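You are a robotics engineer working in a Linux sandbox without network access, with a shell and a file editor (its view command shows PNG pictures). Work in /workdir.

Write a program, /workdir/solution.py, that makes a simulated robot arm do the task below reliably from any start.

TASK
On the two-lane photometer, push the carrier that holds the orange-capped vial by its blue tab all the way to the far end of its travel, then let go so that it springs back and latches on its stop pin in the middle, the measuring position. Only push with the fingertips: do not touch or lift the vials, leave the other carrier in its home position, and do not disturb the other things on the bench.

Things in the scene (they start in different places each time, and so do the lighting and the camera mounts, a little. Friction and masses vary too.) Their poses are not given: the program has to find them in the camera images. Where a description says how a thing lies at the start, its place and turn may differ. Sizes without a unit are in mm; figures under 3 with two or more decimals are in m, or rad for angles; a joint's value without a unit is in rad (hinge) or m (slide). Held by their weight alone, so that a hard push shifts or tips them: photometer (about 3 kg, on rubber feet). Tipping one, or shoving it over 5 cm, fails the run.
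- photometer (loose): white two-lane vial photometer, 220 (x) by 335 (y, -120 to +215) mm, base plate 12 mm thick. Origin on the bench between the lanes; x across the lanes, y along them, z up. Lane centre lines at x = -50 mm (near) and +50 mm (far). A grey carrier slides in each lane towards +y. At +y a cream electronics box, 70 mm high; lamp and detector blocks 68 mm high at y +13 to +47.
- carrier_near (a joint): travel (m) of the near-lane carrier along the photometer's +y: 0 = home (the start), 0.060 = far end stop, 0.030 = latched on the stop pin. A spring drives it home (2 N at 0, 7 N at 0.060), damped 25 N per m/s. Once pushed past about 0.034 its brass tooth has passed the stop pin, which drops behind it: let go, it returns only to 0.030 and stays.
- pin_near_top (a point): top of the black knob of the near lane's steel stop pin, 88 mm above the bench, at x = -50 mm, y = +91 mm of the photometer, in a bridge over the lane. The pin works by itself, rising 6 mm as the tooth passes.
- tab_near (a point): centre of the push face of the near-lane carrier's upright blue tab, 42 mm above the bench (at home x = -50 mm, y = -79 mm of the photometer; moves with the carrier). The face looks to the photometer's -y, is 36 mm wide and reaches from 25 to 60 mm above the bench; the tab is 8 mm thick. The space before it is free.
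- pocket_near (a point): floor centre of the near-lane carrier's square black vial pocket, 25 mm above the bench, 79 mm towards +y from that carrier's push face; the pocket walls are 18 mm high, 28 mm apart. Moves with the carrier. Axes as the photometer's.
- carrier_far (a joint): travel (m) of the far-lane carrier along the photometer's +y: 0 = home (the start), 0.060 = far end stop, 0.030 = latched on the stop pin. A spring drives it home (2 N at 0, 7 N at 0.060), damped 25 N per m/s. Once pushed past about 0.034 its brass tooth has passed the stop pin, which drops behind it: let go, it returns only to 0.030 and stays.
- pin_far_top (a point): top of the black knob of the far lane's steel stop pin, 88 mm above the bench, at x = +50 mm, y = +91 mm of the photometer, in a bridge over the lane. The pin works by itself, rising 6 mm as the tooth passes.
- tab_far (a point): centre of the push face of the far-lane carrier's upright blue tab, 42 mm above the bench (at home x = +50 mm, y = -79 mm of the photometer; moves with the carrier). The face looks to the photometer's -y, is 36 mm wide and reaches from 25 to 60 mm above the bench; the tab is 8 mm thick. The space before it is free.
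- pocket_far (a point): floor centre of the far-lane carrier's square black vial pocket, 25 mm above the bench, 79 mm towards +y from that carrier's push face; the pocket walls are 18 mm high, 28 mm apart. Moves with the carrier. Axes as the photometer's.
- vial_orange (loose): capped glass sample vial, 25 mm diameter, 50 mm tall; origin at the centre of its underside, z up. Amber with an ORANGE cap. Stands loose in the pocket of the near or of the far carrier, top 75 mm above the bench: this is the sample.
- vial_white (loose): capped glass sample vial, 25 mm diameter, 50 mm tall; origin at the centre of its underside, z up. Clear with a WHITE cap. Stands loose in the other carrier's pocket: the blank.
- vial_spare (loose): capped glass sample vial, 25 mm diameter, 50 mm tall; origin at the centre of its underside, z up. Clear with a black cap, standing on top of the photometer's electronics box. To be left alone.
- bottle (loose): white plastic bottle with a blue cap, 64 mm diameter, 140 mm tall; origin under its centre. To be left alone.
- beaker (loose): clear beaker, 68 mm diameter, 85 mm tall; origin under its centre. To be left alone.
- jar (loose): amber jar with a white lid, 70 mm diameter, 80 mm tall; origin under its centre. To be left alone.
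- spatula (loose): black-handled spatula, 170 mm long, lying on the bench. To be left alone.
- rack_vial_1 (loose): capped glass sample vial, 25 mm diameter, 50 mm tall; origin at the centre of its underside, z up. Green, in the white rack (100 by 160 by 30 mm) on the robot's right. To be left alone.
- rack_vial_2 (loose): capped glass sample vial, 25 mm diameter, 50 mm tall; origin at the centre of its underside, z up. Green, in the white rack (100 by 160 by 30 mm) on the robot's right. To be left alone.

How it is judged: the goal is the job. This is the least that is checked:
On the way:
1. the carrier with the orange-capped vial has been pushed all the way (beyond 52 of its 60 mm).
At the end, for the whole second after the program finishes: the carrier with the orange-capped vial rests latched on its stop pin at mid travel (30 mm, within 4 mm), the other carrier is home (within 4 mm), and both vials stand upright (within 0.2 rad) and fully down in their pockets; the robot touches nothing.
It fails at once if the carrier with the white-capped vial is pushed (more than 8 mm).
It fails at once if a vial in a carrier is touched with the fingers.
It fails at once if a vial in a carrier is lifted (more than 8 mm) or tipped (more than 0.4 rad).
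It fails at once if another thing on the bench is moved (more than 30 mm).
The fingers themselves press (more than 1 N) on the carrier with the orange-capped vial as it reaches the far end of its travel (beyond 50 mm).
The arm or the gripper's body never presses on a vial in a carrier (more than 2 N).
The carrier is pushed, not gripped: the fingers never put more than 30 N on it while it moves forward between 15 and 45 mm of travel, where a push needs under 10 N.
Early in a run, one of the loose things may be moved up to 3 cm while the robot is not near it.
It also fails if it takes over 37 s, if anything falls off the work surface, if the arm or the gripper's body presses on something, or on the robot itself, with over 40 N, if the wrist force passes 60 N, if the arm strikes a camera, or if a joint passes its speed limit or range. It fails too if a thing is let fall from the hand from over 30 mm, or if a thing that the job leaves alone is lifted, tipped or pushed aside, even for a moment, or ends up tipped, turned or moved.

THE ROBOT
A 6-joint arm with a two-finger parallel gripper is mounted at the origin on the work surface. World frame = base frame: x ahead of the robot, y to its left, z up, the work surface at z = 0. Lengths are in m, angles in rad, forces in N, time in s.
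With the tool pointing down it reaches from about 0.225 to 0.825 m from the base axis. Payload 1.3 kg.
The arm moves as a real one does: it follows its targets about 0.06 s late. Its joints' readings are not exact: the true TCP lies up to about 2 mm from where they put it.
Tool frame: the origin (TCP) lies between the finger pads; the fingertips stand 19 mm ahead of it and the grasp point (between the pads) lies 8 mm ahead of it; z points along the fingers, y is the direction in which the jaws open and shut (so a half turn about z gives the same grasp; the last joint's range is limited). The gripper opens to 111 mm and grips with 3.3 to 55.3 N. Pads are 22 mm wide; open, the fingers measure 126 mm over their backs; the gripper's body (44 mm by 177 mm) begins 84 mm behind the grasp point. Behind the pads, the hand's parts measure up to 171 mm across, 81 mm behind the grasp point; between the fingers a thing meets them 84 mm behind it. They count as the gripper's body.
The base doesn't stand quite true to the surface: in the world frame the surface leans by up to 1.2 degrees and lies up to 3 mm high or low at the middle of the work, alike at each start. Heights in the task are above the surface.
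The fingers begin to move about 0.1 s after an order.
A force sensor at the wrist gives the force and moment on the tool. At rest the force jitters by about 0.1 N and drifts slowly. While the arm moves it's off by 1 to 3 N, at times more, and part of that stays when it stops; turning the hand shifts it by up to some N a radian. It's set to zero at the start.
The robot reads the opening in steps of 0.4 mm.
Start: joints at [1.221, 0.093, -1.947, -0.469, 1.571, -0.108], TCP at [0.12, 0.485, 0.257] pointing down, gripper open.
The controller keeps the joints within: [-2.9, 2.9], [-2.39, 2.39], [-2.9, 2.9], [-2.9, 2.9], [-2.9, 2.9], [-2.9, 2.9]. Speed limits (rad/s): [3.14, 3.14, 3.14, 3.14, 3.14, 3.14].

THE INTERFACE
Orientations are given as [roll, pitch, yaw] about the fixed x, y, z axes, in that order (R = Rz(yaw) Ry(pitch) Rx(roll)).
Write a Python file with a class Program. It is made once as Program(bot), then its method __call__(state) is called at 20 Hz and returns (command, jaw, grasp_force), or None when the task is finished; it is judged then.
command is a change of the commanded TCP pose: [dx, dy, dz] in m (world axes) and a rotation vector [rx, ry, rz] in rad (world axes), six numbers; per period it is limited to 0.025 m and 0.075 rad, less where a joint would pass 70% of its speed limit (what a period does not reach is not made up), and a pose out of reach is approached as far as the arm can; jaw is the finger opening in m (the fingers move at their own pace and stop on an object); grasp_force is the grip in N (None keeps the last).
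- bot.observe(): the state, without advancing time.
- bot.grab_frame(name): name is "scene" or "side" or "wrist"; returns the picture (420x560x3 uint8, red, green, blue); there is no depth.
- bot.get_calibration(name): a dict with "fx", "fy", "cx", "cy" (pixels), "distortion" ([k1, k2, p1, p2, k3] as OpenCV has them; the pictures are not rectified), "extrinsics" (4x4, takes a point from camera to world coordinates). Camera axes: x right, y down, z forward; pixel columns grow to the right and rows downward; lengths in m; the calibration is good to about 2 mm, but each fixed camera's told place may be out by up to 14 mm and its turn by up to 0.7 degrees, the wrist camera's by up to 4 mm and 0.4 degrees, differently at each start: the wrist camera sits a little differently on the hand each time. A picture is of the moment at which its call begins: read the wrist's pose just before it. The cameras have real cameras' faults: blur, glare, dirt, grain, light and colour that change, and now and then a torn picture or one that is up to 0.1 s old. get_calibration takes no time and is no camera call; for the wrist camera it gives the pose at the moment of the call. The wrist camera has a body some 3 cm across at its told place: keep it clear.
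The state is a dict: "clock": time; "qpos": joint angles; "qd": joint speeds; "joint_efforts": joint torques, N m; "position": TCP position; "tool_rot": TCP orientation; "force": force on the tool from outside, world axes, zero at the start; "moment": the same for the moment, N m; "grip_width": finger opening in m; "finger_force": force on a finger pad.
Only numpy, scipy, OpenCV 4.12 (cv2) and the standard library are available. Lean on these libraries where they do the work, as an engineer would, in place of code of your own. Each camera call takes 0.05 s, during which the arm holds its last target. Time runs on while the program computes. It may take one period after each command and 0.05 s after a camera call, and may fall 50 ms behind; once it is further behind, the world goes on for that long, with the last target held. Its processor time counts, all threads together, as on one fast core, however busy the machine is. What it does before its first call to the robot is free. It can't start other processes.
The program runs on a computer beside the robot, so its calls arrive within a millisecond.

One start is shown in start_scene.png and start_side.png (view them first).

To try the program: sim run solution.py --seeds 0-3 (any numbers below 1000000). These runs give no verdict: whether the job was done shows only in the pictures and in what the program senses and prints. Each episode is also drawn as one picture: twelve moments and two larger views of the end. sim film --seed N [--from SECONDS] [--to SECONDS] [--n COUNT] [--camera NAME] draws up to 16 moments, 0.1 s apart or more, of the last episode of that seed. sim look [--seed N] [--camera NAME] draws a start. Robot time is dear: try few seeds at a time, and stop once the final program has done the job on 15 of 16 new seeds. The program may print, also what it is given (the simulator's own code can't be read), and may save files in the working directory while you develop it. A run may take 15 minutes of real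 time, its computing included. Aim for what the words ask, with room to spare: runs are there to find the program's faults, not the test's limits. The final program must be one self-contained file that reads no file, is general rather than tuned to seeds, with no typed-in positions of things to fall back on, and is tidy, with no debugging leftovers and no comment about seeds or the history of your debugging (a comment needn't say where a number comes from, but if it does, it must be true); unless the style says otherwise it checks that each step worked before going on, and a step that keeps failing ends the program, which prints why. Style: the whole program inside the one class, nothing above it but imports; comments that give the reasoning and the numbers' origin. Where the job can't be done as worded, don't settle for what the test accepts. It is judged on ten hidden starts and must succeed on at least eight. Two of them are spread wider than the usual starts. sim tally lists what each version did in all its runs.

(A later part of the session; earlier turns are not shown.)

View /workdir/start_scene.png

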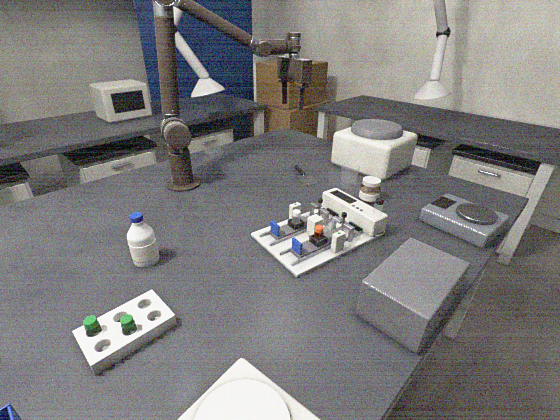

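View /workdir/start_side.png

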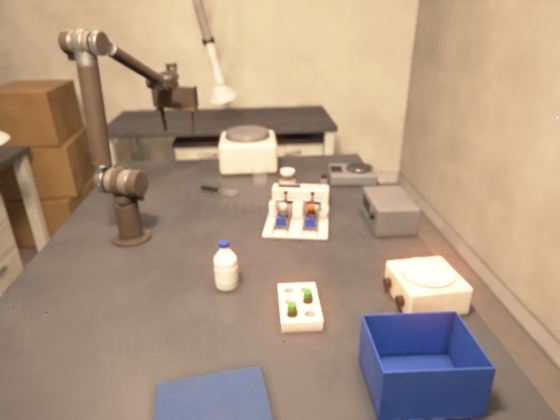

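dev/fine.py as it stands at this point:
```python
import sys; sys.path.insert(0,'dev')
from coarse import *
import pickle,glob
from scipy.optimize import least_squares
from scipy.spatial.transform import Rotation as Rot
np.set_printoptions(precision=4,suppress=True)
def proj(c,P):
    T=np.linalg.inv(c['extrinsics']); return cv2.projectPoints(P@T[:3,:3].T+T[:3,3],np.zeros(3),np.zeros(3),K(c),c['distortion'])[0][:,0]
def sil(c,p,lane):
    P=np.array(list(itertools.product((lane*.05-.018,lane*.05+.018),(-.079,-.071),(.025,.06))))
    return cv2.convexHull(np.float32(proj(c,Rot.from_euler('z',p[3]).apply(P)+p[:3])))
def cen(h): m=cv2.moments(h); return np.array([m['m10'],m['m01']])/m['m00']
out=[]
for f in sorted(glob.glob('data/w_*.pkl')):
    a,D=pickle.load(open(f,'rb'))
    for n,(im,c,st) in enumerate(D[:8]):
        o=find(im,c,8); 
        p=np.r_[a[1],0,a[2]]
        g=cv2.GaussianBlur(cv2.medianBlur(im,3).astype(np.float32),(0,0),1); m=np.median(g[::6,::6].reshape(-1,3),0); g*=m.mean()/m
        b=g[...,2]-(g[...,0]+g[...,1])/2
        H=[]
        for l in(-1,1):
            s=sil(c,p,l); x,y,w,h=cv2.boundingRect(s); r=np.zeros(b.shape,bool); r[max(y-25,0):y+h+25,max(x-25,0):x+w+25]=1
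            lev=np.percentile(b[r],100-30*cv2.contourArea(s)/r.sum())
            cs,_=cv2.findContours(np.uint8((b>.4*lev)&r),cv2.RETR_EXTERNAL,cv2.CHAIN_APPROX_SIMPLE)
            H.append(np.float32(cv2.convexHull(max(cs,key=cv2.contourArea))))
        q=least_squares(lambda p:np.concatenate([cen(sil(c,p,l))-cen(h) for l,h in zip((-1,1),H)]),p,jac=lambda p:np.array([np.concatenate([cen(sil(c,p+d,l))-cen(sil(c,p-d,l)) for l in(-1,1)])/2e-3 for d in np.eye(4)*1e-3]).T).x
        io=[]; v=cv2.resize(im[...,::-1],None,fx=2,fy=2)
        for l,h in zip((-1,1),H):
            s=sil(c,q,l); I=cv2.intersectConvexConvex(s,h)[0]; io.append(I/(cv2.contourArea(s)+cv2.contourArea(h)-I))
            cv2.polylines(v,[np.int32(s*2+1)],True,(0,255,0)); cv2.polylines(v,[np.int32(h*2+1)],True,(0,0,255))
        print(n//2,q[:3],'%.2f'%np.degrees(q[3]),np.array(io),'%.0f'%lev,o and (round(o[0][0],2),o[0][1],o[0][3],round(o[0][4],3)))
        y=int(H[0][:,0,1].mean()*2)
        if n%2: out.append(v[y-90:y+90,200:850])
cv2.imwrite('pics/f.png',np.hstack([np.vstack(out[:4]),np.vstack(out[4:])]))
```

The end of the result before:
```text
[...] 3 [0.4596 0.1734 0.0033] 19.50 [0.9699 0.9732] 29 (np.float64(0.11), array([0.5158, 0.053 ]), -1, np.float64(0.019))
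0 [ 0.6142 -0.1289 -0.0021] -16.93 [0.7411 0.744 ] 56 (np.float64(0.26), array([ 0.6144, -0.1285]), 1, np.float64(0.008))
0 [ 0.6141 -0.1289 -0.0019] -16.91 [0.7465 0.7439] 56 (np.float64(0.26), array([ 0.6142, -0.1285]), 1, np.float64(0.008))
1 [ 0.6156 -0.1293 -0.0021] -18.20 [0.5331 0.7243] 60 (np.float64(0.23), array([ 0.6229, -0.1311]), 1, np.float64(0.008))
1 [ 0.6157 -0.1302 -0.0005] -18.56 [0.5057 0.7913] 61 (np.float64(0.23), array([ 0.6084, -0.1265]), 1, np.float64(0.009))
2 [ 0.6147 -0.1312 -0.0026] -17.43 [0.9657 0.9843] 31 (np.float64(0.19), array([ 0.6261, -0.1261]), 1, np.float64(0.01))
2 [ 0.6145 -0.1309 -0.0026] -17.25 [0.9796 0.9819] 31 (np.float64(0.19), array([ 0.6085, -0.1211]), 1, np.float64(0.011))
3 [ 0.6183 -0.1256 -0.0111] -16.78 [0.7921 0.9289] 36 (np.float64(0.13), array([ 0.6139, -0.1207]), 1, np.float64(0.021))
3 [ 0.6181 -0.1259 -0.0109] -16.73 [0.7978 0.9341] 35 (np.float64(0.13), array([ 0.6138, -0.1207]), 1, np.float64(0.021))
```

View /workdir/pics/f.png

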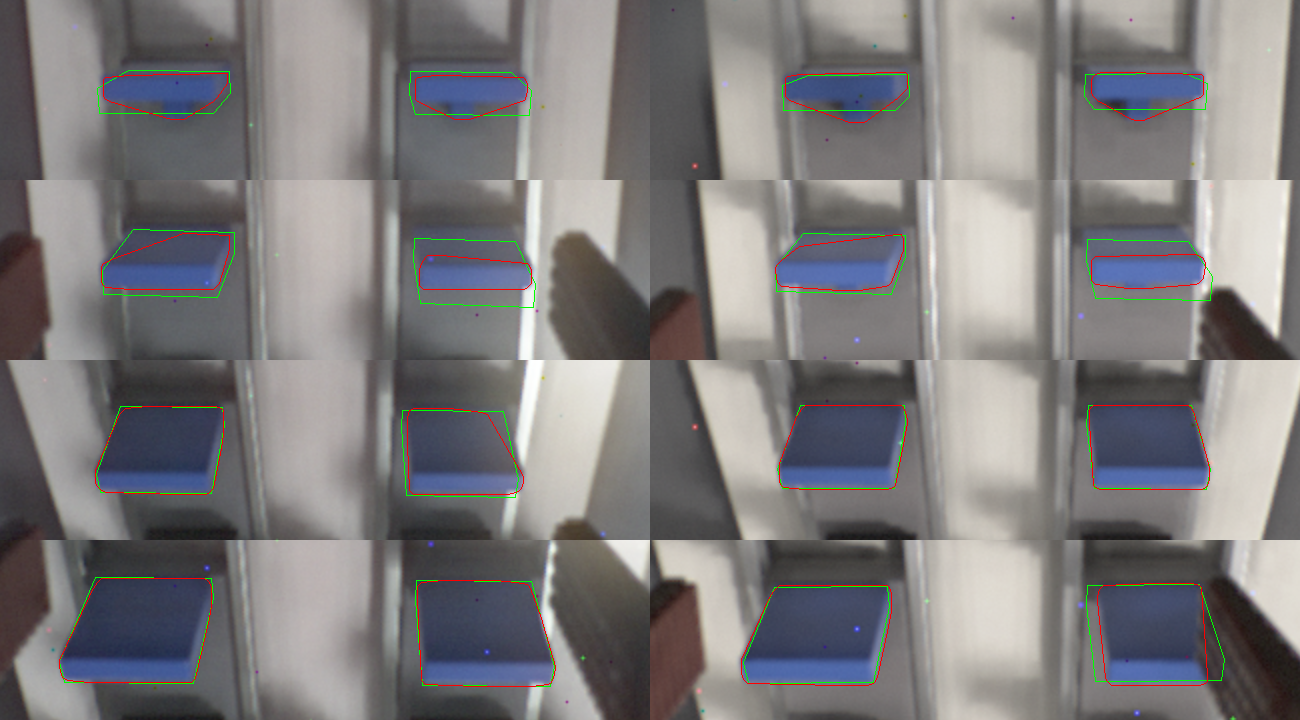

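```bash
cd /workdir; cat > solution.py <<'E'
import itertools

import cv2
import numpy as np
from scipy.optimize import least_squares
from scipy.spatial.transform import Rotation


class Program:
    """Latch the photometer's sample carrier in its measuring position.

    1. The fixed cameras find the photometer roughly: two blue tabs and an orange cap.
    2. The wrist camera fits the tabs' outlines and sees which lane has the orange cap.
    3. The shut fingertips push that tab until the wrist feels the end stop, then back
       away, so that the spring returns the carrier to its pin.
    4. The wrist camera checks where both carriers have come to rest.

    Each step is a generator that yields one command per period. A photometer pose is
    [x, y, z, yaw]; a lane is -1 (near) or +1 (far). Units are m, rad, N and s.
    """

    class Failed(Exception):
        """A step did not work; the text says why."""

    # From the task's description, in the photometer's frame.
    LANES = (-1, 1)
    LANE_X = 0.050
    TAB_FACE_Y, TAB_THICK, TAB_HALF_WIDTH = -0.079, 0.008, 0.018
    TAB_BOTTOM, TAB_MID, TAB_TOP = 0.025, 0.042, 0.060
    CAP_Z = 0.070                       # just under the vials' 75 mm tops; y = 0 at home
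    FULL_TRAVEL, LATCHED_TRAVEL, TRAVEL_TOLERANCE = 0.060, 0.030, 0.004
    PRELOAD, SPRING_RATE = 2.0, 5.0 / 0.060

    # From the robot's description.
    PERIOD, TIME_LIMIT = 0.05, 37.0
    JAW_OPEN, TIP_AHEAD, PAD_HALF_WIDTH = 0.111, 0.019, 0.011

    # The hand leans forward to look, so that the camera sees the tabs' whole faces and,
    # between the open fingers, both caps.
    VIEW_TILT = np.radians(25)
    VIEW_TCP = np.array([0.0, -0.100, 0.145])
    # It leans a little to push, so that the tips and not the fingers' flanks meet the tab.
    PUSH_TILT = np.radians(10)
    RUN_UP = 0.025                      # gap before the tab: over twice the camera's error
    HOVER_Z = 0.095                     # fingertips 20 mm above the vials' tops
    TRANSIT_Z = 0.24                    # 80 mm under the fingertips for the 140 mm bottle

    def __init__(self, bot):
        self.bot = bot
        self.state = None
        self.jaw = self.JAW_OPEN
        self.steps = self.job()

    def __call__(self, state):
        self.state = state
        command = next(self.steps, None)
        return None if command is None else (command, self.jaw, 20.0)

    # ------------------------------------------------------------------ the job

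    def job(self):
        try:
            yield from self.wait(0.2)
            pose = yield from self.find_photometer()
            yield from self.transit(pose)
            pose, lane = yield from self.survey(pose)
            for _ in range(2):
                yield from self.descend(pose, lane)
                yield from self.push(pose, lane)
                yield from self.release(pose, lane)
                yield from self.check(pose, lane)
                break
        except self.Failed as why:
            print(f"Stopped: {why}")

    def find_photometer(self):
        """Rough pose from the fixed cameras: the best pattern seen by either."""
        for _ in range(5):
            found = [hit for name in ("scene", "side") for hit in self.patterns(*self.picture(name))]
            if found:
                return max(found, key=lambda hit: hit[0])[1]
            yield from self.wait(0.3)
        raise self.Failed("the fixed cameras do not show two blue tabs with an orange cap")

    def transit(self, pose):
        """Cross the bench high up, turning the hand on the way."""
        above = self.to_world(pose, [0.0, self.VIEW_TCP[1], self.TRANSIT_Z])
        yield from self.move(above, pose[3], self.VIEW_TILT, speed=0.35)

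    def survey(self, pose):
        """Exact pose and the sample's lane, once two wrist views in a row agree."""
        last = None
        for attempt in range(5):
            # Every other view is shifted, so that glare or dirt falls somewhere else.
            shift = [0.0, 0.012, -0.015] if attempt % 2 else [0.0, 0.0, 0.0]
            image, camera = yield from self.look(pose, shift)
            seen = self.fit_pose(image, camera, pose)
            if seen is None:
                continue
            pose, lane = seen, self.orange_lane(image, camera, seen)
            if lane and last and lane == last[1] and self.same_pose(pose, last[0]):
                return (pose + last[0]) / 2, lane
            last = pose, lane
        raise self.Failed("the wrist camera gives no steady view of the tabs and the orange cap")

    def descend(self, pose, lane):
        """Shut the fingers and lower them into the free space before the tab."""
        self.jaw = 0.0
        yield from self.move(self.push_tcp(pose, lane, -self.RUN_UP, self.HOVER_Z), pose[3], self.PUSH_TILT)
        for _ in range(40):
            if self.state["grip_width"] < 0.003:
                break
            yield from self.wait(self.PERIOD)
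        else:
            raise self.Failed("the fingers do not shut")
        yield from self.wait(0.2)
        start = self.push_tcp(pose, lane, -self.RUN_UP, self.TAB_MID)
        yield from self.move(start, pose[3], self.PUSH_TILT, speed=0.06, max_force=7.0)
        yield from self.wait(0.2)

    def push(self, pose, lane):
        ahead = self.rotation(pose).apply([0, 1, 0])
        face = self.push_tcp(pose, lane, 0.0, self.TAB_MID)
        zero = self.state["force"].copy()
        for _ in range(200):
            travel = (self.state["position"] - face) @ ahead
            force = (zero - self.state["force"]) @ ahead
            if force > 13 or travel > 0.07:
                break
            speed = 0.03 if travel < 0.048 else 0.01
            yield np.r_[ahead * speed * self.PERIOD, 0, 0, 0]
        yield from self.wait(0.3)

    def release(self, pose, lane):
        ahead = self.rotation(pose).apply([0, 1, 0])
        for _ in range(24):
            yield np.r_[-ahead * 0.04 * self.PERIOD, 0, 0, 0]
        yield from self.wait(0.2)
        yield from self.move(self.push_tcp(pose, lane, 0.012, self.HOVER_Z), pose[3], self.PUSH_TILT)

    def check(self, pose, lane):
        self.jaw = self.JAW_OPEN
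        image, camera = yield from self.look(pose, [0.0, 0.015, 0.0])
        print(self.travels(image, camera, pose))

    # ------------------------------------------------------------------ geometry

    @staticmethod
    def rotation(pose):
        return Rotation.from_euler("z", pose[3])

    def to_world(self, pose, points):
        return pose[:3] + self.rotation(pose).apply(points)

    def same_pose(self, a, b):
        """Within 5 mm at the tabs and 3 degrees: small beside the tab's 36 by 35 mm face."""
        tabs = [0.0, self.TAB_FACE_Y, self.TAB_MID]
        gap = np.linalg.norm(self.to_world(a, tabs) - self.to_world(b, tabs))
        return gap < 0.005 and abs(a[3] - b[3]) < np.radians(3)

    def push_tcp(self, pose, lane, travel, height):
        """The TCP that puts the fingertips' leading edge at this travel and height."""
        sin, cos = np.sin(self.PUSH_TILT), np.cos(self.PUSH_TILT)
        edge = self.TIP_AHEAD * np.array([0, sin, -cos]) + self.PAD_HALF_WIDTH * np.array([0, cos, sin])
        return self.to_world(pose, np.array([lane * self.LANE_X, self.TAB_FACE_Y + travel, height]) - edge)

    # ------------------------------------------------------------------ motion

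    def wait(self, seconds):
        for _ in range(round(seconds / self.PERIOD)):
            yield np.zeros(6)

    def move(self, target, yaw, tilt, speed=0.15, max_force=15.0):
        """Move in a straight line, the jaws across the lanes and the camera behind the fingers.

        The path is planned from rest and played without feedback, because the arm hunts
        by a few mm when its position error is fed back.
        """
        start, zero = self.state["position"].copy(), self.state["force"].copy()
        first = Rotation.from_euler("xyz", self.state["tool_rot"])
        goal = Rotation.from_euler("zxz", [-np.pi / 2, tilt, yaw]) * Rotation.from_euler("x", np.pi)
        # The last joint's angle is the arm's bearing less the hand's yaw. Turn the way that
        # leaves it nearest zero, which is not always the shorter way.
        bearing = np.arctan2(target[1], target[0])
        last_joint = (bearing - (yaw - np.pi / 2) + np.pi) % (2 * np.pi) - np.pi
        turn = bearing - last_joint - (self.state["qpos"][0] - self.state["qpos"][5])
        lean = ((Rotation.from_euler("z", turn) * first).inv() * goal).as_rotvec()
        # A cosine profile peaks at pi/2 of its mean speed; 1.3 rad/s is under the 1.5 allowed.
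        angle = np.hypot(turn, np.linalg.norm(lean))
        seconds = max(0.4, np.pi / 2 * max(np.linalg.norm(target - start) / speed, angle / 1.3))
        shares = (1 - np.cos(np.linspace(0, np.pi, int(seconds / self.PERIOD) + 2))) / 2
        turns = [Rotation.from_euler("z", s * turn) * first * Rotation.from_rotvec(s * lean) for s in shares]
        for i, step in enumerate(np.diff(shares)):
            yield np.r_[step * (target - start), (turns[i + 1] * turns[i].inv()).as_rotvec()]
            if np.linalg.norm(self.state["force"] - zero) > max_force:
                raise self.Failed("the hand met something on its way")
        yield from self.wait(0.2)

    # ------------------------------------------------------------------ cameras

    def look(self, pose, shift):
        yield from self.move(self.to_world(pose, self.VIEW_TCP + shift), pose[3], self.VIEW_TILT)
        yield from self.wait(0.15)      # a picture may be 0.1 s old
        return self.picture("wrist")

    def picture(self, name):
        """A white-balanced picture and its calibration. The arm must be at rest."""
        camera = self.bot.get_calibration(name)
        a, b, c = (self.bot.grab_frame(name) for _ in range(3))
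        # The median of three drops a torn picture; the spatial filters drop hot pixels and grain.
        image = np.maximum(np.minimum(a, b), np.minimum(np.maximum(a, b), c))
        image = cv2.GaussianBlur(cv2.medianBlur(image, 3).astype(np.float32), (0, 0), 1.0)
        # Most of every picture is grey bench, which therefore gives the light's colour.
        grey = np.median(image[::6, ::6].reshape(-1, 3), axis=0)
        return image / np.maximum(grey, 1.0), camera

    @staticmethod
    def colours(image):
        """How blue and how orange each pixel is, whatever its brightness; grey gives 0."""
        red, green, blue = cv2.split(image)
        brightness = (red + green + blue) / 3 + 0.3     # the offset keeps dark grain down
        return (blue - np.maximum(red, green)) / brightness, np.minimum(red - blue, 2 * (red - green)) / brightness

    @staticmethod
    def lens(camera):
        matrix = np.array([[camera["fx"], 0, camera["cx"]], [0, camera["fy"], camera["cy"]], [0, 0, 1]])
        return matrix, np.asarray(camera["distortion"], float)

    def project(self, camera, points):
        view = np.linalg.inv(camera["extrinsics"])
        return cv2.projectPoints(np.atleast_2d(points), cv2.Rodrigues(view[:3, :3])[0], view[:3, 3],
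                                 *self.lens(camera))[0][:, 0]

    def on_plane(self, camera, pixels, height):
        """World x, y where the pixels' rays come down to this height (far off if they never do)."""
        flat = cv2.undistortPoints(np.float64(pixels).reshape(-1, 1, 2), *self.lens(camera))[:, 0]
        place = np.asarray(camera["extrinsics"])
        rays = np.c_[flat, np.ones(len(flat))] @ place[:3, :3].T
        return place[:2, 3] + rays[:, :2] * (height - place[2, 3]) / np.minimum(rays[:, 2:], -1e-6)

    def pose_from_tabs(self, near, far):
        yaw = np.arctan2(far[1] - near[1], far[0] - near[0])
        back = -(self.TAB_FACE_Y + self.TAB_THICK / 2)
        return np.r_[(near + far) / 2 + back * np.array([-np.sin(yaw), np.cos(yaw)]), 0.0, yaw]

    # ------------------------------------------------------------------ fixed cameras

    def spots(self, colour, camera, height):
        """Place and strength of the strongest tab-sized (about 10 px) spots within reach."""
        contrast = cv2.GaussianBlur(colour, (0, 0), 2.3) - cv2.blur(colour, (19, 19))
        rows, cols = np.nonzero((contrast == cv2.dilate(contrast, np.ones((7, 7)))) & (contrast > 0.03))
        if not len(rows):
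            return []
        spots = zip(self.on_plane(camera, np.c_[cols, rows], height), contrast[rows, cols])
        return sorted((s for s in spots if 0.2 < np.linalg.norm(s[0]) < 0.9), key=lambda s: -s[1])[:15]

    def patterns(self, image, camera):
        """(score, pose) of each two blue spots a lane apart with an orange one ahead of either."""
        blue, orange = self.colours(image)
        caps = self.spots(orange, camera, self.CAP_Z)
        for (near, a), (far, b) in itertools.permutations(self.spots(blue, camera, self.TAB_MID), 2):
            spacing_error = np.linalg.norm(far - near) - 2 * self.LANE_X
            if abs(spacing_error) > 0.03:
                continue
            pose = self.pose_from_tabs(near, far)
            pockets = self.to_world(pose, [[lane * self.LANE_X, 0, 0] for lane in self.LANES])[:, :2]
            for cap, c in caps:
                misfit = np.hypot(np.linalg.norm(pockets - cap, axis=1).min(), spacing_error)
                score = np.cbrt(a * b * c) * np.exp(-0.5 * (misfit / 0.025) ** 2)
                if score > 0.04:
                    yield score, pose

    # ------------------------------------------------------------------ wrist camera

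    @staticmethod
    def centre(outline):
        moments = cv2.moments(outline)
        return np.array([moments["m10"], moments["m01"]]) / moments["m00"]

    @staticmethod
    def overlap(a, b):
        """Intersection over union of two convex outlines."""
        common = cv2.intersectConvexConvex(a, b)[0]
        return common / (cv2.contourArea(a) + cv2.contourArea(b) - common)

    def tab_outline(self, camera, pose, lane, travel=0.0):
        """The outline that a tab should have in the picture."""
        x, y = lane * self.LANE_X, self.TAB_FACE_Y + travel
        corners = list(itertools.product((x - self.TAB_HALF_WIDTH, x + self.TAB_HALF_WIDTH),
                                         (y, y + self.TAB_THICK), (self.TAB_BOTTOM, self.TAB_TOP)))
        return cv2.convexHull(np.float32(self.project(camera, self.to_world(pose, corners))))

    def blue_outlines(self, image):
        """Tab-sized blue outlines (a tab covers about 2500 px), one list for each threshold.

        The face is much duller than the top and changes with the light, so several
        thresholds are tried and the caller keeps the one that best matches a tab's shape.
        """
        blue = self.colours(image)[0]
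        for threshold in (0.04, 0.06, 0.09, 0.13, 0.18, 0.25):
            mask = cv2.morphologyEx(np.uint8(blue > threshold), cv2.MORPH_OPEN, np.ones((5, 5)))
            contours = cv2.findContours(mask, cv2.RETR_EXTERNAL, cv2.CHAIN_APPROX_SIMPLE)[0]
            yield [np.float32(cv2.convexHull(c)) for c in contours if 700 < cv2.contourArea(c) < 7000]

    def fit_pose(self, image, camera, guess):
        """The pose that best explains two blue outlines as the tabs at home, or None.

        The two outlines' centres fix the four unknowns (their spacing gives the height);
        their shapes then judge the fit.
        """
        best, best_overlap = None, 0.7
        for outlines in self.blue_outlines(image):
            for pair in itertools.permutations(outlines, 2):
                centres = np.array([self.centre(outline) for outline in pair])
                near, far = self.on_plane(camera, centres, self.TAB_MID)
                rough = self.pose_from_tabs(near, far)
                turned = (rough[3] - guess[3] + np.pi) % (2 * np.pi) - np.pi
                if abs(np.linalg.norm(far - near) - 2 * self.LANE_X) > 0.008 or abs(turned) > 0.6:
                    continue
                rough[3] = guess[3] + turned

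                def misfit(pose):
                    return ([self.centre(self.tab_outline(camera, pose, lane)) for lane in self.LANES] - centres).ravel()

                pose = self.solve(misfit, rough)
                overlap = min(self.overlap(self.tab_outline(camera, pose, lane), outline)
                              for lane, outline in zip(self.LANES, pair))
                if overlap > best_overlap:
                    best, best_overlap = pose, overlap
        return best

    @staticmethod
    def solve(misfit, start):
        """Least squares with difference steps of 0.001, well above the outlines' float32 rounding."""
        offset = 1.0 - np.asarray(start)
        return least_squares(lambda x: misfit(x - offset), np.ones(len(start)), diff_step=1e-3, max_nfev=4).x - offset

    def orange_lane(self, image, camera, pose):
        """The lane whose cap is plainly orange while the other's is not, or None."""
        orange = self.colours(image)[1]
        caps = self.project(camera, self.to_world(pose, [[lane * self.LANE_X, 0, self.CAP_Z] for lane in self.LANES]))
        near, far = (np.median(cv2.getRectSubPix(orange, (15, 15), tuple(map(float, cap)))) for cap in caps)
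        if max(near, far) < 0.2 or min(near, far) > max(near, far) / 3:
            return None
        return -1 if near > far else 1

    def travels(self, image, camera, pose):
        """Each lane's travel as the picture shows it; a lane whose tab is not seen is left out."""
        found, best_overlap = {}, dict.fromkeys(self.LANES, 0.7)
        for outline in itertools.chain.from_iterable(self.blue_outlines(image)):
            centre = self.centre(outline)
            place = np.r_[self.on_plane(camera, centre, pose[2] + self.TAB_MID)[0], pose[2]]
            x, y, _ = self.rotation(pose).inv().apply(place - pose[:3])
            lane = 1 if x > 0 else -1
            if abs(x - lane * self.LANE_X) > 0.01:
                continue
            travel, = self.solve(lambda t: self.centre(self.tab_outline(camera, pose, lane, t[0])) - centre,
                                 [y - self.TAB_FACE_Y])
            overlap = self.overlap(self.tab_outline(camera, pose, lane, travel), outline)
            if overlap > best_overlap[lane]:
                found[lane], best_overlap[lane] = travel, overlap
        return found
E
cat > dev/wrap.py <<'E'
open('dev/logged.py','w').write(open('solution.py').read()+'''

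import pickle
np.set_printoptions(precision=4,suppress=True)
Base=Program
class Program(Base):
    def __init__(s,bot):
        super().__init__(bot); s.log=[]; s.pics=[]; s.pl=None
    def picture(s,n):
        r=super().picture(n); s.pics.append((n,np.float16(r[0]),r[1])); return r
    def fit_pose(s,*a):
        r=super().fit_pose(*a); print('fit t=%.1f'%s.state['clock'],r,'guess',a[2]); return r
    def descend(s,pose,lane):
        s.pl=(pose,lane); return (yield from super().descend(pose,lane))
    def __call__(s,st):
        r=super().__call__(st)
        names=[];g=s.steps
        while g is not None: names.append(g.gi_code.co_name); g=g.gi_yieldfrom
        s.log.append((st,r,names))
        if r is None:
            n='/workdir/data/run_%d.pkl'%(abs(s.pics[0][2]['extrinsics'][0,3])*1e6); print(n,s.pl); pickle.dump((s.log,s.pics,s.pl),open(n,'wb'))
        return r
''')
E
cat > dev/off.py <<'E'
import sys;sys.path.insert(0,'.')
from solution import *
import pickle,glob,time
np.set_printoptions(precision=4,suppress=True)
class B:
    def get_calibration(s,n): return s.c
    def grab_frame(s,n): return s.im
b=B();P=Program(b)
for f in sorted(glob.glob('data/w_*.pkl')):
    a,D=pickle.load(open(f,'rb'))
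    for b.im,b.c,st in D[2:8]:
        t=time.time();im,c=P.picture('wrist');p=P.fit_pose(im,c,np.r_[a[1],0,a[2]]);t=time.time()-t
        print(p,t,p is not None and (P.orange_lane(im,c,p),P.travels(im,c,p)))
E
python3 dev/off.py; python3 dev/wrap.py
```

```text
[ 0.4596  0.1753 -0.0005  0.3404] 0.10171723365783691 (1, {-1: np.float64(2.406847943170476e-09), 1: np.float64(1.0115017094469714e-05)})
[ 0.4595  0.1753 -0.0006  0.3422] 0.07213592529296875 (1, {-1: np.float64(7.157766490628603e-09), 1: np.float64(0.0001741656001387204)})
[0.4595 0.1767 0.0002 0.3371] 0.0952157974243164 (1, {-1: np.float64(3.2999754040474727e-09), 1: np.float64(7.898678530504633e-05)})
[0.4596 0.1768 0.0001 0.3368] 0.09816408157348633 (1, {-1: np.float64(-1.848213915245367e-09), 1: np.float64(0.00010470380234806065)})
[0.4596 0.1738 0.0027 0.3412] 0.12793922424316406 (None, {-1: np.float64(-1.6803936020437504e-10), 1: np.float64(-8.485090641963122e-05)})
[0.4596 0.1736 0.0028 0.3415] 0.10990691184997559 (None, {-1: np.float64(5.182105633494416e-09), 1: np.float64(-6.649819547355218e-05)})
[ 0.6145 -0.1311 -0.0048 -0.2943] 0.14760422706604004 (1, {1: np.float64(-1.6405794500684578e-09), -1: np.float64(1.1856507997620724e-09)})
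[ 0.6145 -0.1311 -0.005  -0.2958] 0.10124969482421875 (1, {1: np.float64(0.00022519868774062424), -1: np.float64(-5.8180283923903175e-09)})
[ 0.6145 -0.1312 -0.0029 -0.3002] 0.11220932006835938 (1, {-1: np.float64(-1.6520396162178486e-09), 1: np.float64(6.85206225092827e-10)})
[ 0.6149 -0.1309 -0.0035 -0.3031] 0.10065054893493652 (1, {-1: np.float64(-2.349172301130409e-09), 1: np.float64(-2.2866153415179724e-09)})
[ 0.6184 -0.1258 -0.0113 -0.2945] 0.0998680591583252 (1, {-1: np.float64(-1.774623803463271e-08), 1: np.float64(0.000248365673680917)})
[ 0.6183 -0.126  -0.0111 -0.2944] 0.12463808059692383 (1, {-1: np.float64(-1.136153404690532e-08), 1: np.float64(0.0004145436956408677)})
```

```bash
cd /workdir; sim run dev/logged.py --seeds 10; cat > dev/tr.py <<'E'
import sys;sys.path.insert(0,'.')
from solution import *
import pickle,glob,os
np.set_printoptions(precision=1,suppress=True,linewidth=150)
f=sys.argv[1] if len(sys.argv)>1 else max(glob.glob('data/run_*'),key=os.path.getmtime)
log,pics,(pose,lane)=pickle.load(open(f,'rb')); P=Program(None); R=P.rotation(pose).inv(); face=P.push_tcp(pose,lane,0,.042)
cmd=log[0][0]['position'].copy(); prev=None
for st,r,n in log:
    if r is None: break
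    if n!=prev or n[1] in('push','release'): print('%.2f'%st['clock'],'/'.join(n[1:]),'pos',R.apply(st['position']-face)*1e3,'cmd-pos',R.apply(cmd-st['position'])*1e3,'F',R.apply(st['force']),'%.1f'%st['finger_force'])
    prev=n; cmd+=r[0][:3]
E
python3 dev/tr.py
```

```text
seed 10: ran (20.5 s)
  peaks (forces smoothed over 0.04 s; joint_speed as a share of its limit): {'wrist_N': 13.16, 'joint_speed': 0.3}
  printed:
    fit t=6.0 [ 0.6146 -0.1306 -0.0041 -0.2995] guess [ 0.6041 -0.0978  0.     -0.2905]
    fit t=7.0 [ 0.6146 -0.1311 -0.0036 -0.3034] guess [ 0.6146 -0.1306 -0.0041 -0.2995]
    {1: np.float64(0.045675743658645795), -1: np.float64(0.014759384371987538)}
    /workdir/data/run_1054238.pkl (array([ 0.6146, -0.1308, -0.0038, -0.3014]), 1)
seed 10 drawn, picture: /workdir/pics/film_4_10.png
1 run
0.00 wait pos [-708.8  532.7  194.7] cmd-pos [0. 0. 0.] F [0. 0. 0.] 0.0
0.20 transit/move pos [-708.9  532.9  195. ] cmd-pos [ 0.1 -0.2 -0.3] F [-0.2  0.2  0.1] 0.0
4.40 transit/move/wait pos [-67.2  22.5 192.3] cmd-pos [-1.4 -1.2 -7.6] F [ 1.  -0.1  0.1] 0.0
4.60 survey/look/move pos [-65.8  23.2 192.3] cmd-pos [-2.8 -1.9 -7.6] F [ 1.2 -0.4 -0. ] 0.0
5.70 survey/look/move/wait pos [-67.8  21.7  91. ] cmd-pos [-3.7 -2.  -8.6] F [ 0.8  0.1 -0.1] 0.0
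5.90 survey/look/wait pos [-67.7  21.7  90.5] cmd-pos [-3.8 -2.  -8.1] F [ 0.6  0.2 -0.2] 0.0
6.05 survey/look/move pos [-67.8  21.7  90.5] cmd-pos [-3.7 -2.  -8.1] F [1.  0.3 0.1] 0.0
6.65 survey/look/move/wait pos [-52.6   5.4  69.7] cmd-pos [-1.  -2.1 -6.9] F [ 1.3 -0.  -1.1] 0.0
6.85 survey/look/wait pos [-50.7   1.9  70.2] cmd-pos [-2.9  1.4 -7.4] F [ 0.8 -0.1  0.2] 0.0
7.00 descend/descend/move pos [-50.7   2.5  70.2] cmd-pos [-3.   0.8 -7.3] F [ 0.9  0.3 -0.1] 0.0
7.80 descend/descend/move/wait pos [ -0.3 -17.4  54.2] cmd-pos [-2.6 -6.8 -8.5] F [ 1.6  0.8 -0. ] 0.0
8.00 descend/descend/wait pos [  0.4 -21.4  53.7] cmd-pos [-3.4 -2.8 -8. ] F [ 0.8 -0.6  0. ] 0.0
8.20 descend/descend/move pos [  0.5 -20.9  53.7] cmd-pos [-3.4 -3.3 -8. ] F [0.5 0.3 0.3] 0.0
9.65 descend/descend/move/wait pos [ -0.2 -26.3  -0. ] cmd-pos [-3.2 -2.  -8. ] F [ 0.7  0.4 -0.4] 0.0
9.85 descend/descend/wait pos [ -0.1 -26.3  -0.1] cmd-pos [-3.3 -2.  -7.9] F [ 0.6  0.1 -0.1] 0.0
10.05 push pos [ -0.1 -26.3  -0.1] cmd-pos [-3.3 -2.  -7.8] F [ 0.6  0.  -0.2] 0.0
10.10 push pos [ -0.  -26.3  -0.1] cmd-pos [-3.4 -0.5 -7.9] F [ 0.5  0.  -0.1] 0.0
10.15 push pos [ -0.1 -26.3  -0.1] cmd-pos [-3.3  1.  -7.9] F [ 0.8 -0.1  0.2] 0.0
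10.20 push pos [ -0.3 -26.1  -0.4] cmd-pos [-3.1  2.3 -7.6] F [ 0.7 -0.1 -0.1] 0.0
10.25 push pos [ -0.6 -25.4  -0.7] cmd-pos [-2.8  3.2 -7.3] F [ 0.5 -0.8  0.1] 0.0
10.30 push pos [ -0.7 -24.4  -0.9] cmd-pos [-2.7  3.6 -7.1] F [ 0.8 -0.1  0.4] 0.0
10.35 push pos [ -0.6 -23.   -1. ] cmd-pos [-2.8  3.7 -7. ] F [ 1.3 -0.1 -0.3] 0.0
10.40 push pos [ -0.7 -21.1  -1.2] cmd-pos [-2.8  3.3 -6.8] F [ 1.8  0.2 -0. ] 0.0
10.45 push pos [ -0.6 -18.9  -1.3] cmd-pos [-2.8  2.6 -6.7] F [ 1.5 -0.7 -0.8] 0.0
10.50 push pos [ -0.6 -16.5  -1.5] cmd-pos [-2.8  1.7 -6.5] F [ 1.5 -0.7 -0.5] 0.0
10.55 push pos [ -0.5 -14.1  -1.6] cmd-pos [-2.9  0.8 -6.4] F [ 1.3 -0.4 -0.2] 0.0
10.60 push pos [ -0.5 -11.6  -1.8] cmd-pos [-2.9 -0.2 -6.2] F [ 1.4 -0.5 -0.7] 0.0
10.65 push pos [-0.5 -9.  -1.9] cmd-pos [-2.9 -1.2 -6.1] F [ 0.6 -0.3 -0.3] 0.0
10.70 push pos [-0.4 -6.5 -2. ] cmd-pos [-3.  -2.3 -6. ] F [ 0.4  0.3 -0.3] 0.0
10.75 push pos [-0.5 -5.2 -2.2] cmd-pos [-2.9 -2.1 -5.8] F [ 0.9 -0.5  0.9] 0.0
10.80 push pos [-0.5 -4.2 -2.3] cmd-pos [-2.9 -1.5 -5.7] F [ 1.  -0.3  0.8] 0.0
10.85 push pos [-0.5 -3.9 -2.3] cmd-pos [-2.9 -0.4 -5.7] F [ 0.7 -1.5  0.6] 0.8
10.90 push pos [-0.5 -3.9 -2.3] cmd-pos [-2.9  1.1 -5.7] F [ 0.8 -1.1  0.7] 0.6
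10.95 push pos [-0.7 -4.3 -2.5] cmd-pos [-2.7  3.  -5.5] F [ 1.3  0.5 -0.2] 0.0
11.00 push pos [-1.1 -4.9 -2.8] cmd-pos [-2.3  5.2 -5.2] F [ 0.7  0.  -0.2] 0.0
11.05 push pos [-1.2 -3.9 -3. ] cmd-pos [-2.2  5.6 -4.9] F [ 0.4 -1.7  0.2] 0.6
11.10 push pos [-1.1 -2.9 -2.9] cmd-pos [-2.3  6.2 -5.1] F [ 0.2 -2.7  0.6] 1.5
11.15 push pos [-1.2 -1.8 -2.9] cmd-pos [-2.2  6.5 -5.1] F [ 1.  -3.4  0.4] 1.5
11.20 push pos [-1.2 -0.2 -2.8] cmd-pos [-2.2  6.4 -5.2] F [ 0.9 -3.6 -0.9] 1.8
11.25 push pos [-1.3  1.9 -2.7] cmd-pos [-2.1  5.8 -5.3] F [ 1.3 -3.7 -1.5] 1.9
11.30 push pos [-1.3  4.2 -2.7] cmd-pos [-2.1  5.1 -5.3] F [ 1.5 -4.4 -2. ] 2.0
11.35 push pos [-1.4  6.  -2.6] cmd-pos [-2.   4.7 -5.4] F [ 1.4 -4.9 -1.6] 2.6
11.40 push pos [-1.4  7.5 -2.6] cmd-pos [-2.   4.7 -5.4] F [ 1.4 -5.2 -2.5] 2.7
11.45 push pos [-1.5  9.3 -2.6] cmd-pos [-2.   4.4 -5.4] F [ 1.6 -5.1 -3.4] 2.7
11.50 push pos [-1.5 11.1 -2.5] cmd-pos [-1.9  4.1 -5.5] F [ 1.5 -5.1 -3. ] 2.7
11.55 push pos [-1.5 12.5 -2.5] cmd-pos [-1.9  4.2 -5.5] F [ 1.  -4.9 -3.2] 2.8
11.60 push pos [-1.5 13.8 -2.5] cmd-pos [-1.9  4.4 -5.5] F [ 1.6 -5.7 -2.6] 2.8
11.65 push pos [-1.5 15.1 -2.5] cmd-pos [-1.9  4.7 -5.5] F [ 1.  -5.7 -3.2] 2.9
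11.70 push pos [-1.5 16.1 -2.5] cmd-pos [-1.9  5.1 -5.5] F [ 0.8 -6.9 -2.9] 3.0
11.75 push pos [-1.6 17.5 -2.5] cmd-pos [-1.8  5.2 -5.5] F [ 0.4 -6.2 -2.6] 3.0
11.80 push pos [-1.6 19.2 -2.5] cmd-pos [-1.8  5.  -5.5] F [ 0.7 -5.4 -2.7] 2.9
11.85 push pos [-1.6 21.  -2.5] cmd-pos [-1.8  4.7 -5.5] F [ 0.2 -6.1 -2.6] 2.6
11.90 push pos [-1.7 23.5 -2.5] cmd-pos [-1.7  3.7 -5.5] F [ 0.  -4.9 -2.2] 2.4
11.95 push pos [-1.7 26.  -2.5] cmd-pos [-1.7  2.7 -5.5] F [ 0.5 -4.5 -1.9] 2.4
12.00 push pos [-1.7 27.2 -2.4] cmd-pos [-1.7  3.  -5.6] F [ 0.3 -5.4 -2.9] 2.7
12.05 push pos [-1.7 28.3 -2.4] cmd-pos [-1.7  3.4 -5.5] F [-0.1 -5.3 -2.8] 2.7
12.10 push pos [-1.8 29.7 -2.4] cmd-pos [-1.7  3.5 -5.6] F [ 0.  -5.6 -2.2] 2.8
12.15 push pos [-1.8 31.1 -2.4] cmd-pos [-1.6  3.6 -5.6] F [ 0.3 -5.6 -1.9] 2.9
12.20 push pos [-1.8 32.4 -2.4] cmd-pos [-1.6  3.8 -5.6] F [ 0.1 -6.3 -1.7] 2.9
12.25 push pos [-1.8 33.8 -2.4] cmd-pos [-1.6  4.  -5.6] F [-0.6 -6.4 -1.8] 3.0
12.30 push pos [-1.9 35.1 -2.4] cmd-pos [-1.6  4.1 -5.6] F [-0.7 -6.6 -2.3] 3.0
12.35 push pos [-1.9 36.4 -2.4] cmd-pos [-1.5  4.3 -5.6] F [-0.3 -6.2 -1.8] 3.1
12.40 push pos [-1.9 37.7 -2.4] cmd-pos [-1.5  4.5 -5.6] F [-1.1 -6.7 -1. ] 3.1
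12.45 push pos [-1.9 39.1 -2.4] cmd-pos [-1.5  4.7 -5.6] F [-1.  -6.7 -1.1] 3.2
12.50 push pos [-1.9 40.4 -2.4] cmd-pos [-1.5  4.8 -5.6] F [-1.7 -6.9 -1. ] 3.2
12.55 push pos [-2.  41.7 -2.4] cmd-pos [-1.4  5.  -5.6] F [-2.  -7.1 -1.3] 3.3
12.60 push pos [-2.  43.  -2.3] cmd-pos [-1.4  5.2 -5.6] F [-2.  -6.6 -1.1] 3.3
12.65 push pos [-2.  44.3 -2.3] cmd-pos [-1.4  5.4 -5.7] F [-1.4 -6.8 -1.2] 3.4
12.70 push pos [-2.  45.6 -2.3] cmd-pos [-1.4  5.6 -5.7] F [-1.6 -7.1 -1. ] 3.4
12.75 push pos [-2.  47.  -2.3] cmd-pos [-1.4  5.8 -5.7] F [-1.8 -7.1 -0.4] 3.5
12.80 push pos [-2.1 48.3 -2.3] cmd-pos [-1.3  5.9 -5.7] F [-1.6 -6.8 -0.5] 3.5
12.85 push pos [-2.1 49.6 -2.3] cmd-pos [-1.3  5.1 -5.7] F [-2.  -7.5 -0.4] 3.6
12.90 push pos [-2.1 50.7 -2.3] cmd-pos [-1.3  4.6 -5.7] F [-2.2 -6.7 -0.3] 3.5
12.95 push pos [-2.1 51.2 -2.3] cmd-pos [-1.3  4.5 -5.7] F [-2.1 -6.9 -0.2] 3.4
13.00 push pos [-2.1 51.6 -2.3] cmd-pos [-1.3  4.6 -5.7] F [-2.3 -7.  -0.4] 3.4
13.05 push pos [-2.1 52.  -2.3] cmd-pos [-1.3  4.7 -5.7] F [-2.8 -7.1 -0.4] 3.5
13.10 push pos [-2.1 52.5 -2.3] cmd-pos [-1.3  4.8 -5.7] F [-2.8 -7.1 -0.3] 3.5
13.15 push pos [-2.2 52.9 -2.3] cmd-pos [-1.3  4.8 -5.7] F [-3.  -7.  -0.3] 3.5
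13.20 push pos [-2.2 53.3 -2.3] cmd-pos [-1.3  4.9 -5.7] F [-3.  -7.1 -0. ] 3.5
13.25 push pos [-2.2 53.8 -2.3] cmd-pos [-1.2  4.9 -5.7] F [-2.6 -7.1 -0.1] 3.5
13.30 push pos [-2.2 54.2 -2.3] cmd-pos [-1.2  5.  -5.7] F [-2.7 -7.3  0. ] 3.6
13.35 push pos [-2.2 54.7 -2.3] cmd-pos [-1.2  5.1 -5.7] F [-3.1 -7.2 -0.2] 3.6
13.40 push pos [-2.2 55.1 -2.3] cmd-pos [-1.2  5.1 -5.7] F [-3.1 -7.3 -0.2] 3.6
13.45 push pos [-2.2 55.5 -2.3] cmd-pos [-1.2  5.2 -5.7] F [-2.9 -7.5 -0.2] 3.6
13.50 push pos [-2.2 56.  -2.3] cmd-pos [-1.2  5.2 -5.7] F [-3.  -7.2  0.1] 3.6
13.55 push pos [-2.2 56.4 -2.3] cmd-pos [-1.2  5.3 -5.7] F [-2.9 -7.3  0.2] 3.6
13.60 push pos [-2.2 56.7 -2.3] cmd-pos [-1.2  5.5 -5.7] F [-3.  -7.9  0.3] 3.9
13.65 push pos [-2.2 56.7 -2.3] cmd-pos [-1.2  6.  -5.7] F [-3.4 -8.1  0.3] 4.0
13.70 push pos [-2.2 56.7 -2.3] cmd-pos [-1.2  6.5 -5.7] F [-3.6 -8.3  0.4] 4.1
13.75 push pos [-2.2 56.8 -2.3] cmd-pos [-1.2  7.  -5.7] F [-3.7 -8.5  0.6] 4.3
13.80 push pos [-2.2 56.8 -2.3] cmd-pos [-1.2  7.4 -5.7] F [-3.7 -9.   0.7] 4.4
13.85 push pos [-2.2 56.8 -2.2] cmd-pos [-1.2  7.9 -5.7] F [-3.8 -9.4  0.7] 4.6
13.90 push pos [-2.2 56.8 -2.2] cmd-pos [-1.2  8.4 -5.7] F [-4.  -9.5  1. ] 4.7
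13.95 push pos [-2.2 56.8 -2.2] cmd-pos [-1.2  8.9 -5.8] F [-4.2 -9.7  1.1] 4.8
14.00 push pos [-2.2 56.9 -2.2] cmd-pos [-1.2  9.4 -5.8] F [-4.3 -9.9  1.2] 4.9
14.05 push pos [-2.2 56.9 -2.2] cmd-pos [-1.2  9.8 -5.8] F [ -4.5 -10.3   1.3] 5.1
14.10 push pos [-2.2 56.9 -2.2] cmd-pos [-1.2 10.3 -5.8] F [ -4.5 -10.6   1.4] 5.2
14.15 push pos [-2.2 56.9 -2.2] cmd-pos [-1.2 10.8 -5.8] F [ -4.7 -10.8   1.6] 5.3
14.20 push pos [-2.2 57.  -2.2] cmd-pos [-1.2 11.3 -5.8] F [ -4.9 -11.1   1.8] 5.4
14.25 push pos [-2.2 57.  -2.2] cmd-pos [-1.2 11.7 -5.8] F [ -4.8 -11.2   1.9] 5.5
14.30 push pos [-2.2 57.  -2.2] cmd-pos [-1.2 12.2 -5.8] F [ -5.3 -11.3   2.1] 5.7
14.35 push pos [-2.1 57.3 -2.2] cmd-pos [-1.3 12.4 -5.8] F [ -4.4 -11.1   1.1] 5.5
14.40 push pos [-1.7 58.2 -2.1] cmd-pos [-1.7 12.  -5.9] F [ -2.2 -10.5  -1.1] 5.2
14.45 push pos [-1.5 59.2 -2. ] cmd-pos [-1.9 11.6 -6. ] F [ -0.3 -10.7  -2.4] 5.2
14.50 push pos [-1.5 59.9 -2. ] cmd-pos [-2.  11.3 -6. ] F [  0.6 -10.4  -3.1] 5.1
14.55 push pos [-1.4 60.3 -1.9] cmd-pos [-2.  11.4 -6. ] F [  0.5 -10.7  -3.2] 5.2
14.60 push pos [-1.4 60.6 -1.9] cmd-pos [-2.  11.6 -6.1] F [  1.1 -10.7  -3.4] 5.3
14.65 push pos [-1.4 60.9 -1.9] cmd-pos [-2.  11.8 -6.1] F [  0.9 -10.6  -3.4] 5.3
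14.70 push pos [-1.3 61.4 -1.9] cmd-pos [-2.1 11.9 -6.1] F [  0.9 -10.6  -3.7] 5.3
14.75 push pos [-1.3 61.9 -1.9] cmd-pos [-2.1 11.8 -6.1] F [  1.  -10.4  -3.7] 5.3
14.80 push pos [-1.3 62.5 -1.9] cmd-pos [-2.1 11.7 -6.1] F [  1.3 -10.3  -4.6] 5.2
14.85 push pos [-1.3 63.1 -1.9] cmd-pos [-2.1 11.6 -6.1] F [  1.6 -10.   -4.4] 5.1
14.90 push pos [-1.3 63.8 -1.9] cmd-pos [-2.1 11.5 -6.1] F [ 2.  -9.9 -4.6] 5.1
14.95 push pos [-1.3 64.3 -1.8] cmd-pos [-2.1 11.4 -6.1] F [  1.8 -10.   -4.5] 5.1
15.00 push pos [-1.3 64.9 -1.8] cmd-pos [-2.1 11.3 -6.2] F [  1.9 -10.1  -4.7] 5.1
15.05 push pos [-1.3 65.4 -1.8] cmd-pos [-2.1 11.3 -6.2] F [  2.  -10.   -4.5] 5.1
15.10 push pos [-1.3 65.9 -1.8] cmd-pos [-2.1 11.3 -6.2] F [  2.3 -10.   -4.7] 5.1
15.15 push pos [-1.3 66.4 -1.8] cmd-pos [-2.1 11.3 -6.2] F [  2.3 -10.3  -4.6] 5.1
15.20 push pos [-1.3 66.9 -1.8] cmd-pos [-2.1 11.3 -6.2] F [ 1.9 -9.9 -4.5] 5.1
15.25 push pos [-1.3 67.4 -1.8] cmd-pos [-2.1 11.3 -6.2] F [ 1.5 -9.9 -4.8] 5.1
15.30 push pos [-1.3 68.  -1.8] cmd-pos [-2.1 11.2 -6.2] F [  1.7 -10.1  -5. ] 5.1
15.35 push pos [-1.3 68.5 -1.8] cmd-pos [-2.1 11.2 -6.2] F [  1.9 -10.   -4.7] 5.1
15.40 push pos [-1.3 69.  -1.8] cmd-pos [-2.1 11.2 -6.2] F [  1.8 -10.   -4.8] 5.1
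15.45 push pos [-1.3 69.6 -1.8] cmd-pos [-2.1 11.1 -6.2] F [  1.7 -10.1  -4.6] 5.0
15.50 push/wait pos [-1.3 70.1 -1.7] cmd-pos [-2.1 11.1 -6.2] F [ 2.  -9.8 -5. ] 5.0
15.55 push/wait pos [-1.3 70.6 -1.7] cmd-pos [-2.1 10.6 -6.3] F [ 2.4 -9.8 -5.1] 5.0
15.60 push/wait pos [-1.3 71.1 -1.7] cmd-pos [-2.1 10.1 -6.3] F [ 2.1 -9.9 -4.9] 4.9
15.65 push/wait pos [-1.3 71.3 -1.7] cmd-pos [-2.1  9.9 -6.3] F [ 2.2 -9.6 -5. ] 4.8
15.70 push/wait pos [-1.3 71.3 -1.7] cmd-pos [-2.1  9.9 -6.3] F [ 2.1 -9.8 -5.1] 4.9
15.75 push/wait pos [-1.3 71.3 -1.7] cmd-pos [-2.1  9.9 -6.3] F [ 2.1 -9.8 -5.1] 4.8
15.80 release pos [-1.3 71.3 -1.7] cmd-pos [-2.1  9.9 -6.3] F [ 2.2 -9.7 -5.2] 4.9
15.85 release pos [-1.3 71.3 -1.7] cmd-pos [-2.1  7.9 -6.3] F [ 2.2 -9.7 -5.2] 4.8
15.90 release pos [-1.3 71.3 -1.7] cmd-pos [-2.1  5.9 -6.3] F [ 2.2 -9.9 -5.3] 4.9
15.95 release pos [-1.3 71.3 -1.7] cmd-pos [-2.1  3.9 -6.3] F [ 2.5 -9.5 -5.3] 4.8
16.00 release pos [-1.3 71.2 -1.7] cmd-pos [-2.1  2.  -6.3] F [ 2.6 -8.9 -5.2] 4.3
16.05 release pos [-1.3 71.1 -1.7] cmd-pos [-2.1  0.1 -6.3] F [ 2.6 -7.4 -5.5] 3.7
16.10 release pos [-1.3 71.1 -1.7] cmd-pos [-2.1 -1.8 -6.3] F [ 2.8 -6.8 -5.7] 3.3
16.15 release pos [-1.3 70.6 -1.7] cmd-pos [-2.2 -3.3 -6.3] F [ 3.  -5.8 -5.8] 3.0
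16.20 release pos [-1.2 69.4 -1.7] cmd-pos [-2.2 -4.2 -6.3] F [ 2.3 -5.8 -5.7] 2.8
16.25 release pos [-1.1 67.9 -1.7] cmd-pos [-2.3 -4.7 -6.3] F [ 2.5 -5.4 -5.2] 2.8
16.30 release pos [-1.1 66.4 -1.7] cmd-pos [-2.3 -5.2 -6.3] F [ 2.3 -5.2 -5.6] 2.7
16.35 release pos [-1.1 64.8 -1.7] cmd-pos [-2.4 -5.6 -6.3] F [ 2.7 -5.4 -5.4] 2.6
16.40 release pos [-1.  63.2 -1.6] cmd-pos [-2.4 -5.9 -6.4] F [ 2.5 -4.6 -4.9] 2.5
16.45 release pos [-1.  61.5 -1.6] cmd-pos [-2.4 -6.3 -6.4] F [ 3.1 -4.6 -4.7] 2.5
16.50 release pos [-1.  59.8 -1.6] cmd-pos [-2.5 -6.6 -6.4] F [ 3.2 -4.5 -4.6] 2.4
16.55 release pos [-0.9 58.1 -1.5] cmd-pos [-2.5 -6.9 -6.5] F [ 3.  -4.3 -4. ] 2.3
16.60 release pos [-0.9 56.4 -1.5] cmd-pos [-2.5 -7.2 -6.5] F [ 3.1 -4.3 -3.9] 2.3
16.65 release pos [-0.9 54.8 -1.5] cmd-pos [-2.5 -7.6 -6.5] F [ 3.6 -4.2 -3.4] 2.2
16.70 release pos [-1.  53.  -1.5] cmd-pos [-2.4 -7.8 -6.5] F [ 3.3 -3.7 -2.7] 2.1
16.75 release pos [-1.1 51.  -1.4] cmd-pos [-2.4 -7.8 -6.6] F [ 3.9 -3.8 -2.4] 2.0
16.80 release pos [-1.1 48.8 -1.4] cmd-pos [-2.3 -7.6 -6.6] F [ 4.1 -2.4 -1.9] 1.8
16.85 release pos [-1.3 46.6 -1.4] cmd-pos [-2.1 -7.4 -6.5] F [ 3.7 -3.3 -1.3] 1.7
16.90 release pos [-1.4 44.2 -1.3] cmd-pos [-2.  -7.  -6.7] F [ 3.3 -3.4 -2.2] 1.7
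16.95 release pos [-1.4 42.  -1.2] cmd-pos [-2.  -6.8 -6.8] F [ 3.2 -3.3 -2.9] 1.5
17.00 release/wait pos [-1.4 40.1 -1.1] cmd-pos [-2.  -6.9 -6.9] F [ 2.3 -2.7 -2.3] 1.0
17.05 release/wait pos [-1.4 39.7 -0.8] cmd-pos [-2.  -6.4 -7.2] F [ 0.6 -0.5 -0.8] 0.2
17.10 release/wait pos [-1.2 39.7 -0.4] cmd-pos [-2.2 -6.5 -7.6] F [ 0.7 -0.6 -0.3] 0.3
17.15 release/wait pos [-0.9 39.6 -0.2] cmd-pos [-2.5 -6.4 -7.8] F [ 0.4 -0.5 -0.1] 0.1
17.20 release/move pos [-0.5 39.4  0.2] cmd-pos [-2.9 -6.2 -8.2] F [0.8 0.1 0.2] 0.0
17.25 release/move pos [-0.2 39.1  0.5] cmd-pos [-3.2 -6.3 -7.7] F [ 0.8 -0.2 -0. ] 0.0
17.30 release/move pos [-0.5 39.   0.8] cmd-pos [-2.9 -7.3 -5.8] F [ 0.4  0.1 -0.4] 0.0
17.35 release/move pos [-0.9 38.9  2.2] cmd-pos [-2.5 -9.1 -3.6] F [ 0.8 -0.2 -0.2] 0.0
17.40 release/move pos [-0.9 38.8  5.5] cmd-pos [ -2.4 -11.5  -2.1] F [ 1.4 -0.5  0.6] 0.0
17.45 release/move pos [-0.5 38.3 10.5] cmd-pos [ -2.7 -14.   -1.5] F [ 2.   1.7 -0.1] 0.0
17.50 release/move pos [-0.1 33.6 16.5] cmd-pos [ -3.1 -12.4  -1.3] F [1.7 1.4 0.1] 0.0
17.55 release/move pos [ 0.3 27.7 23.1] cmd-pos [-3.4 -9.8 -1.5] F [ 1.3  0.9 -0.6] 0.0
17.60 release/move pos [ 0.6 22.3 29.8] cmd-pos [-3.6 -7.7 -2. ] F [ 1.  -1.  -1.7] 0.0
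17.65 release/move pos [ 0.8 17.4 36.3] cmd-pos [-3.8 -5.6 -2.9] F [-0.5 -0.8 -0.6] 0.0
17.70 release/move pos [ 0.9 12.9 42.2] cmd-pos [-3.9 -3.6 -4. ] F [-0.5 -1.1  0.2] 0.0
17.75 release/move pos [ 1.   8.8 47.2] cmd-pos [-3.9 -1.5 -5.4] F [ 1.  -1.2  1.5] 0.0
17.80 release/move pos [ 1.   5.4 50.9] cmd-pos [-3.8  0.8 -6.8] F [ 1.1 -0.2  0.6] 0.0
17.85 release/move/wait pos [ 0.9  3.2 53.1] cmd-pos [-3.7  2.6 -8.3] F [ 1.3 -0.8  0.3] 0.0
17.90 release/move/wait pos [ 0.8  4.  53.8] cmd-pos [-3.7  1.8 -9. ] F [ 1.6 -0.5  0.2] 0.0
17.95 release/move/wait pos [ 0.5  5.5 53.3] cmd-pos [-3.3  0.3 -8.5] F [ 1.7 -0.7  0.1] 0.0
18.00 release/move/wait pos [ 0.3  7.  53. ] cmd-pos [-3.1 -1.2 -8.1] F [ 1.1 -0.3 -0.3] 0.0
18.05 check/look/move pos [ 0.7  8.5 53.5] cmd-pos [-3.5 -2.7 -8.7] F [ 1.4 -0.3  0.4] 0.0
18.70 check/look/move/wait pos [-46.2   4.5  88.1] cmd-pos [ -7.4   0.9 -10.6] F [ 0.7  0.5 -0.6] 0.0
18.90 check/look/wait pos [-49.1   8.5  86.8] cmd-pos [-4.4 -3.  -9.2] F [0.5 0.1 0.1] 0.0
```

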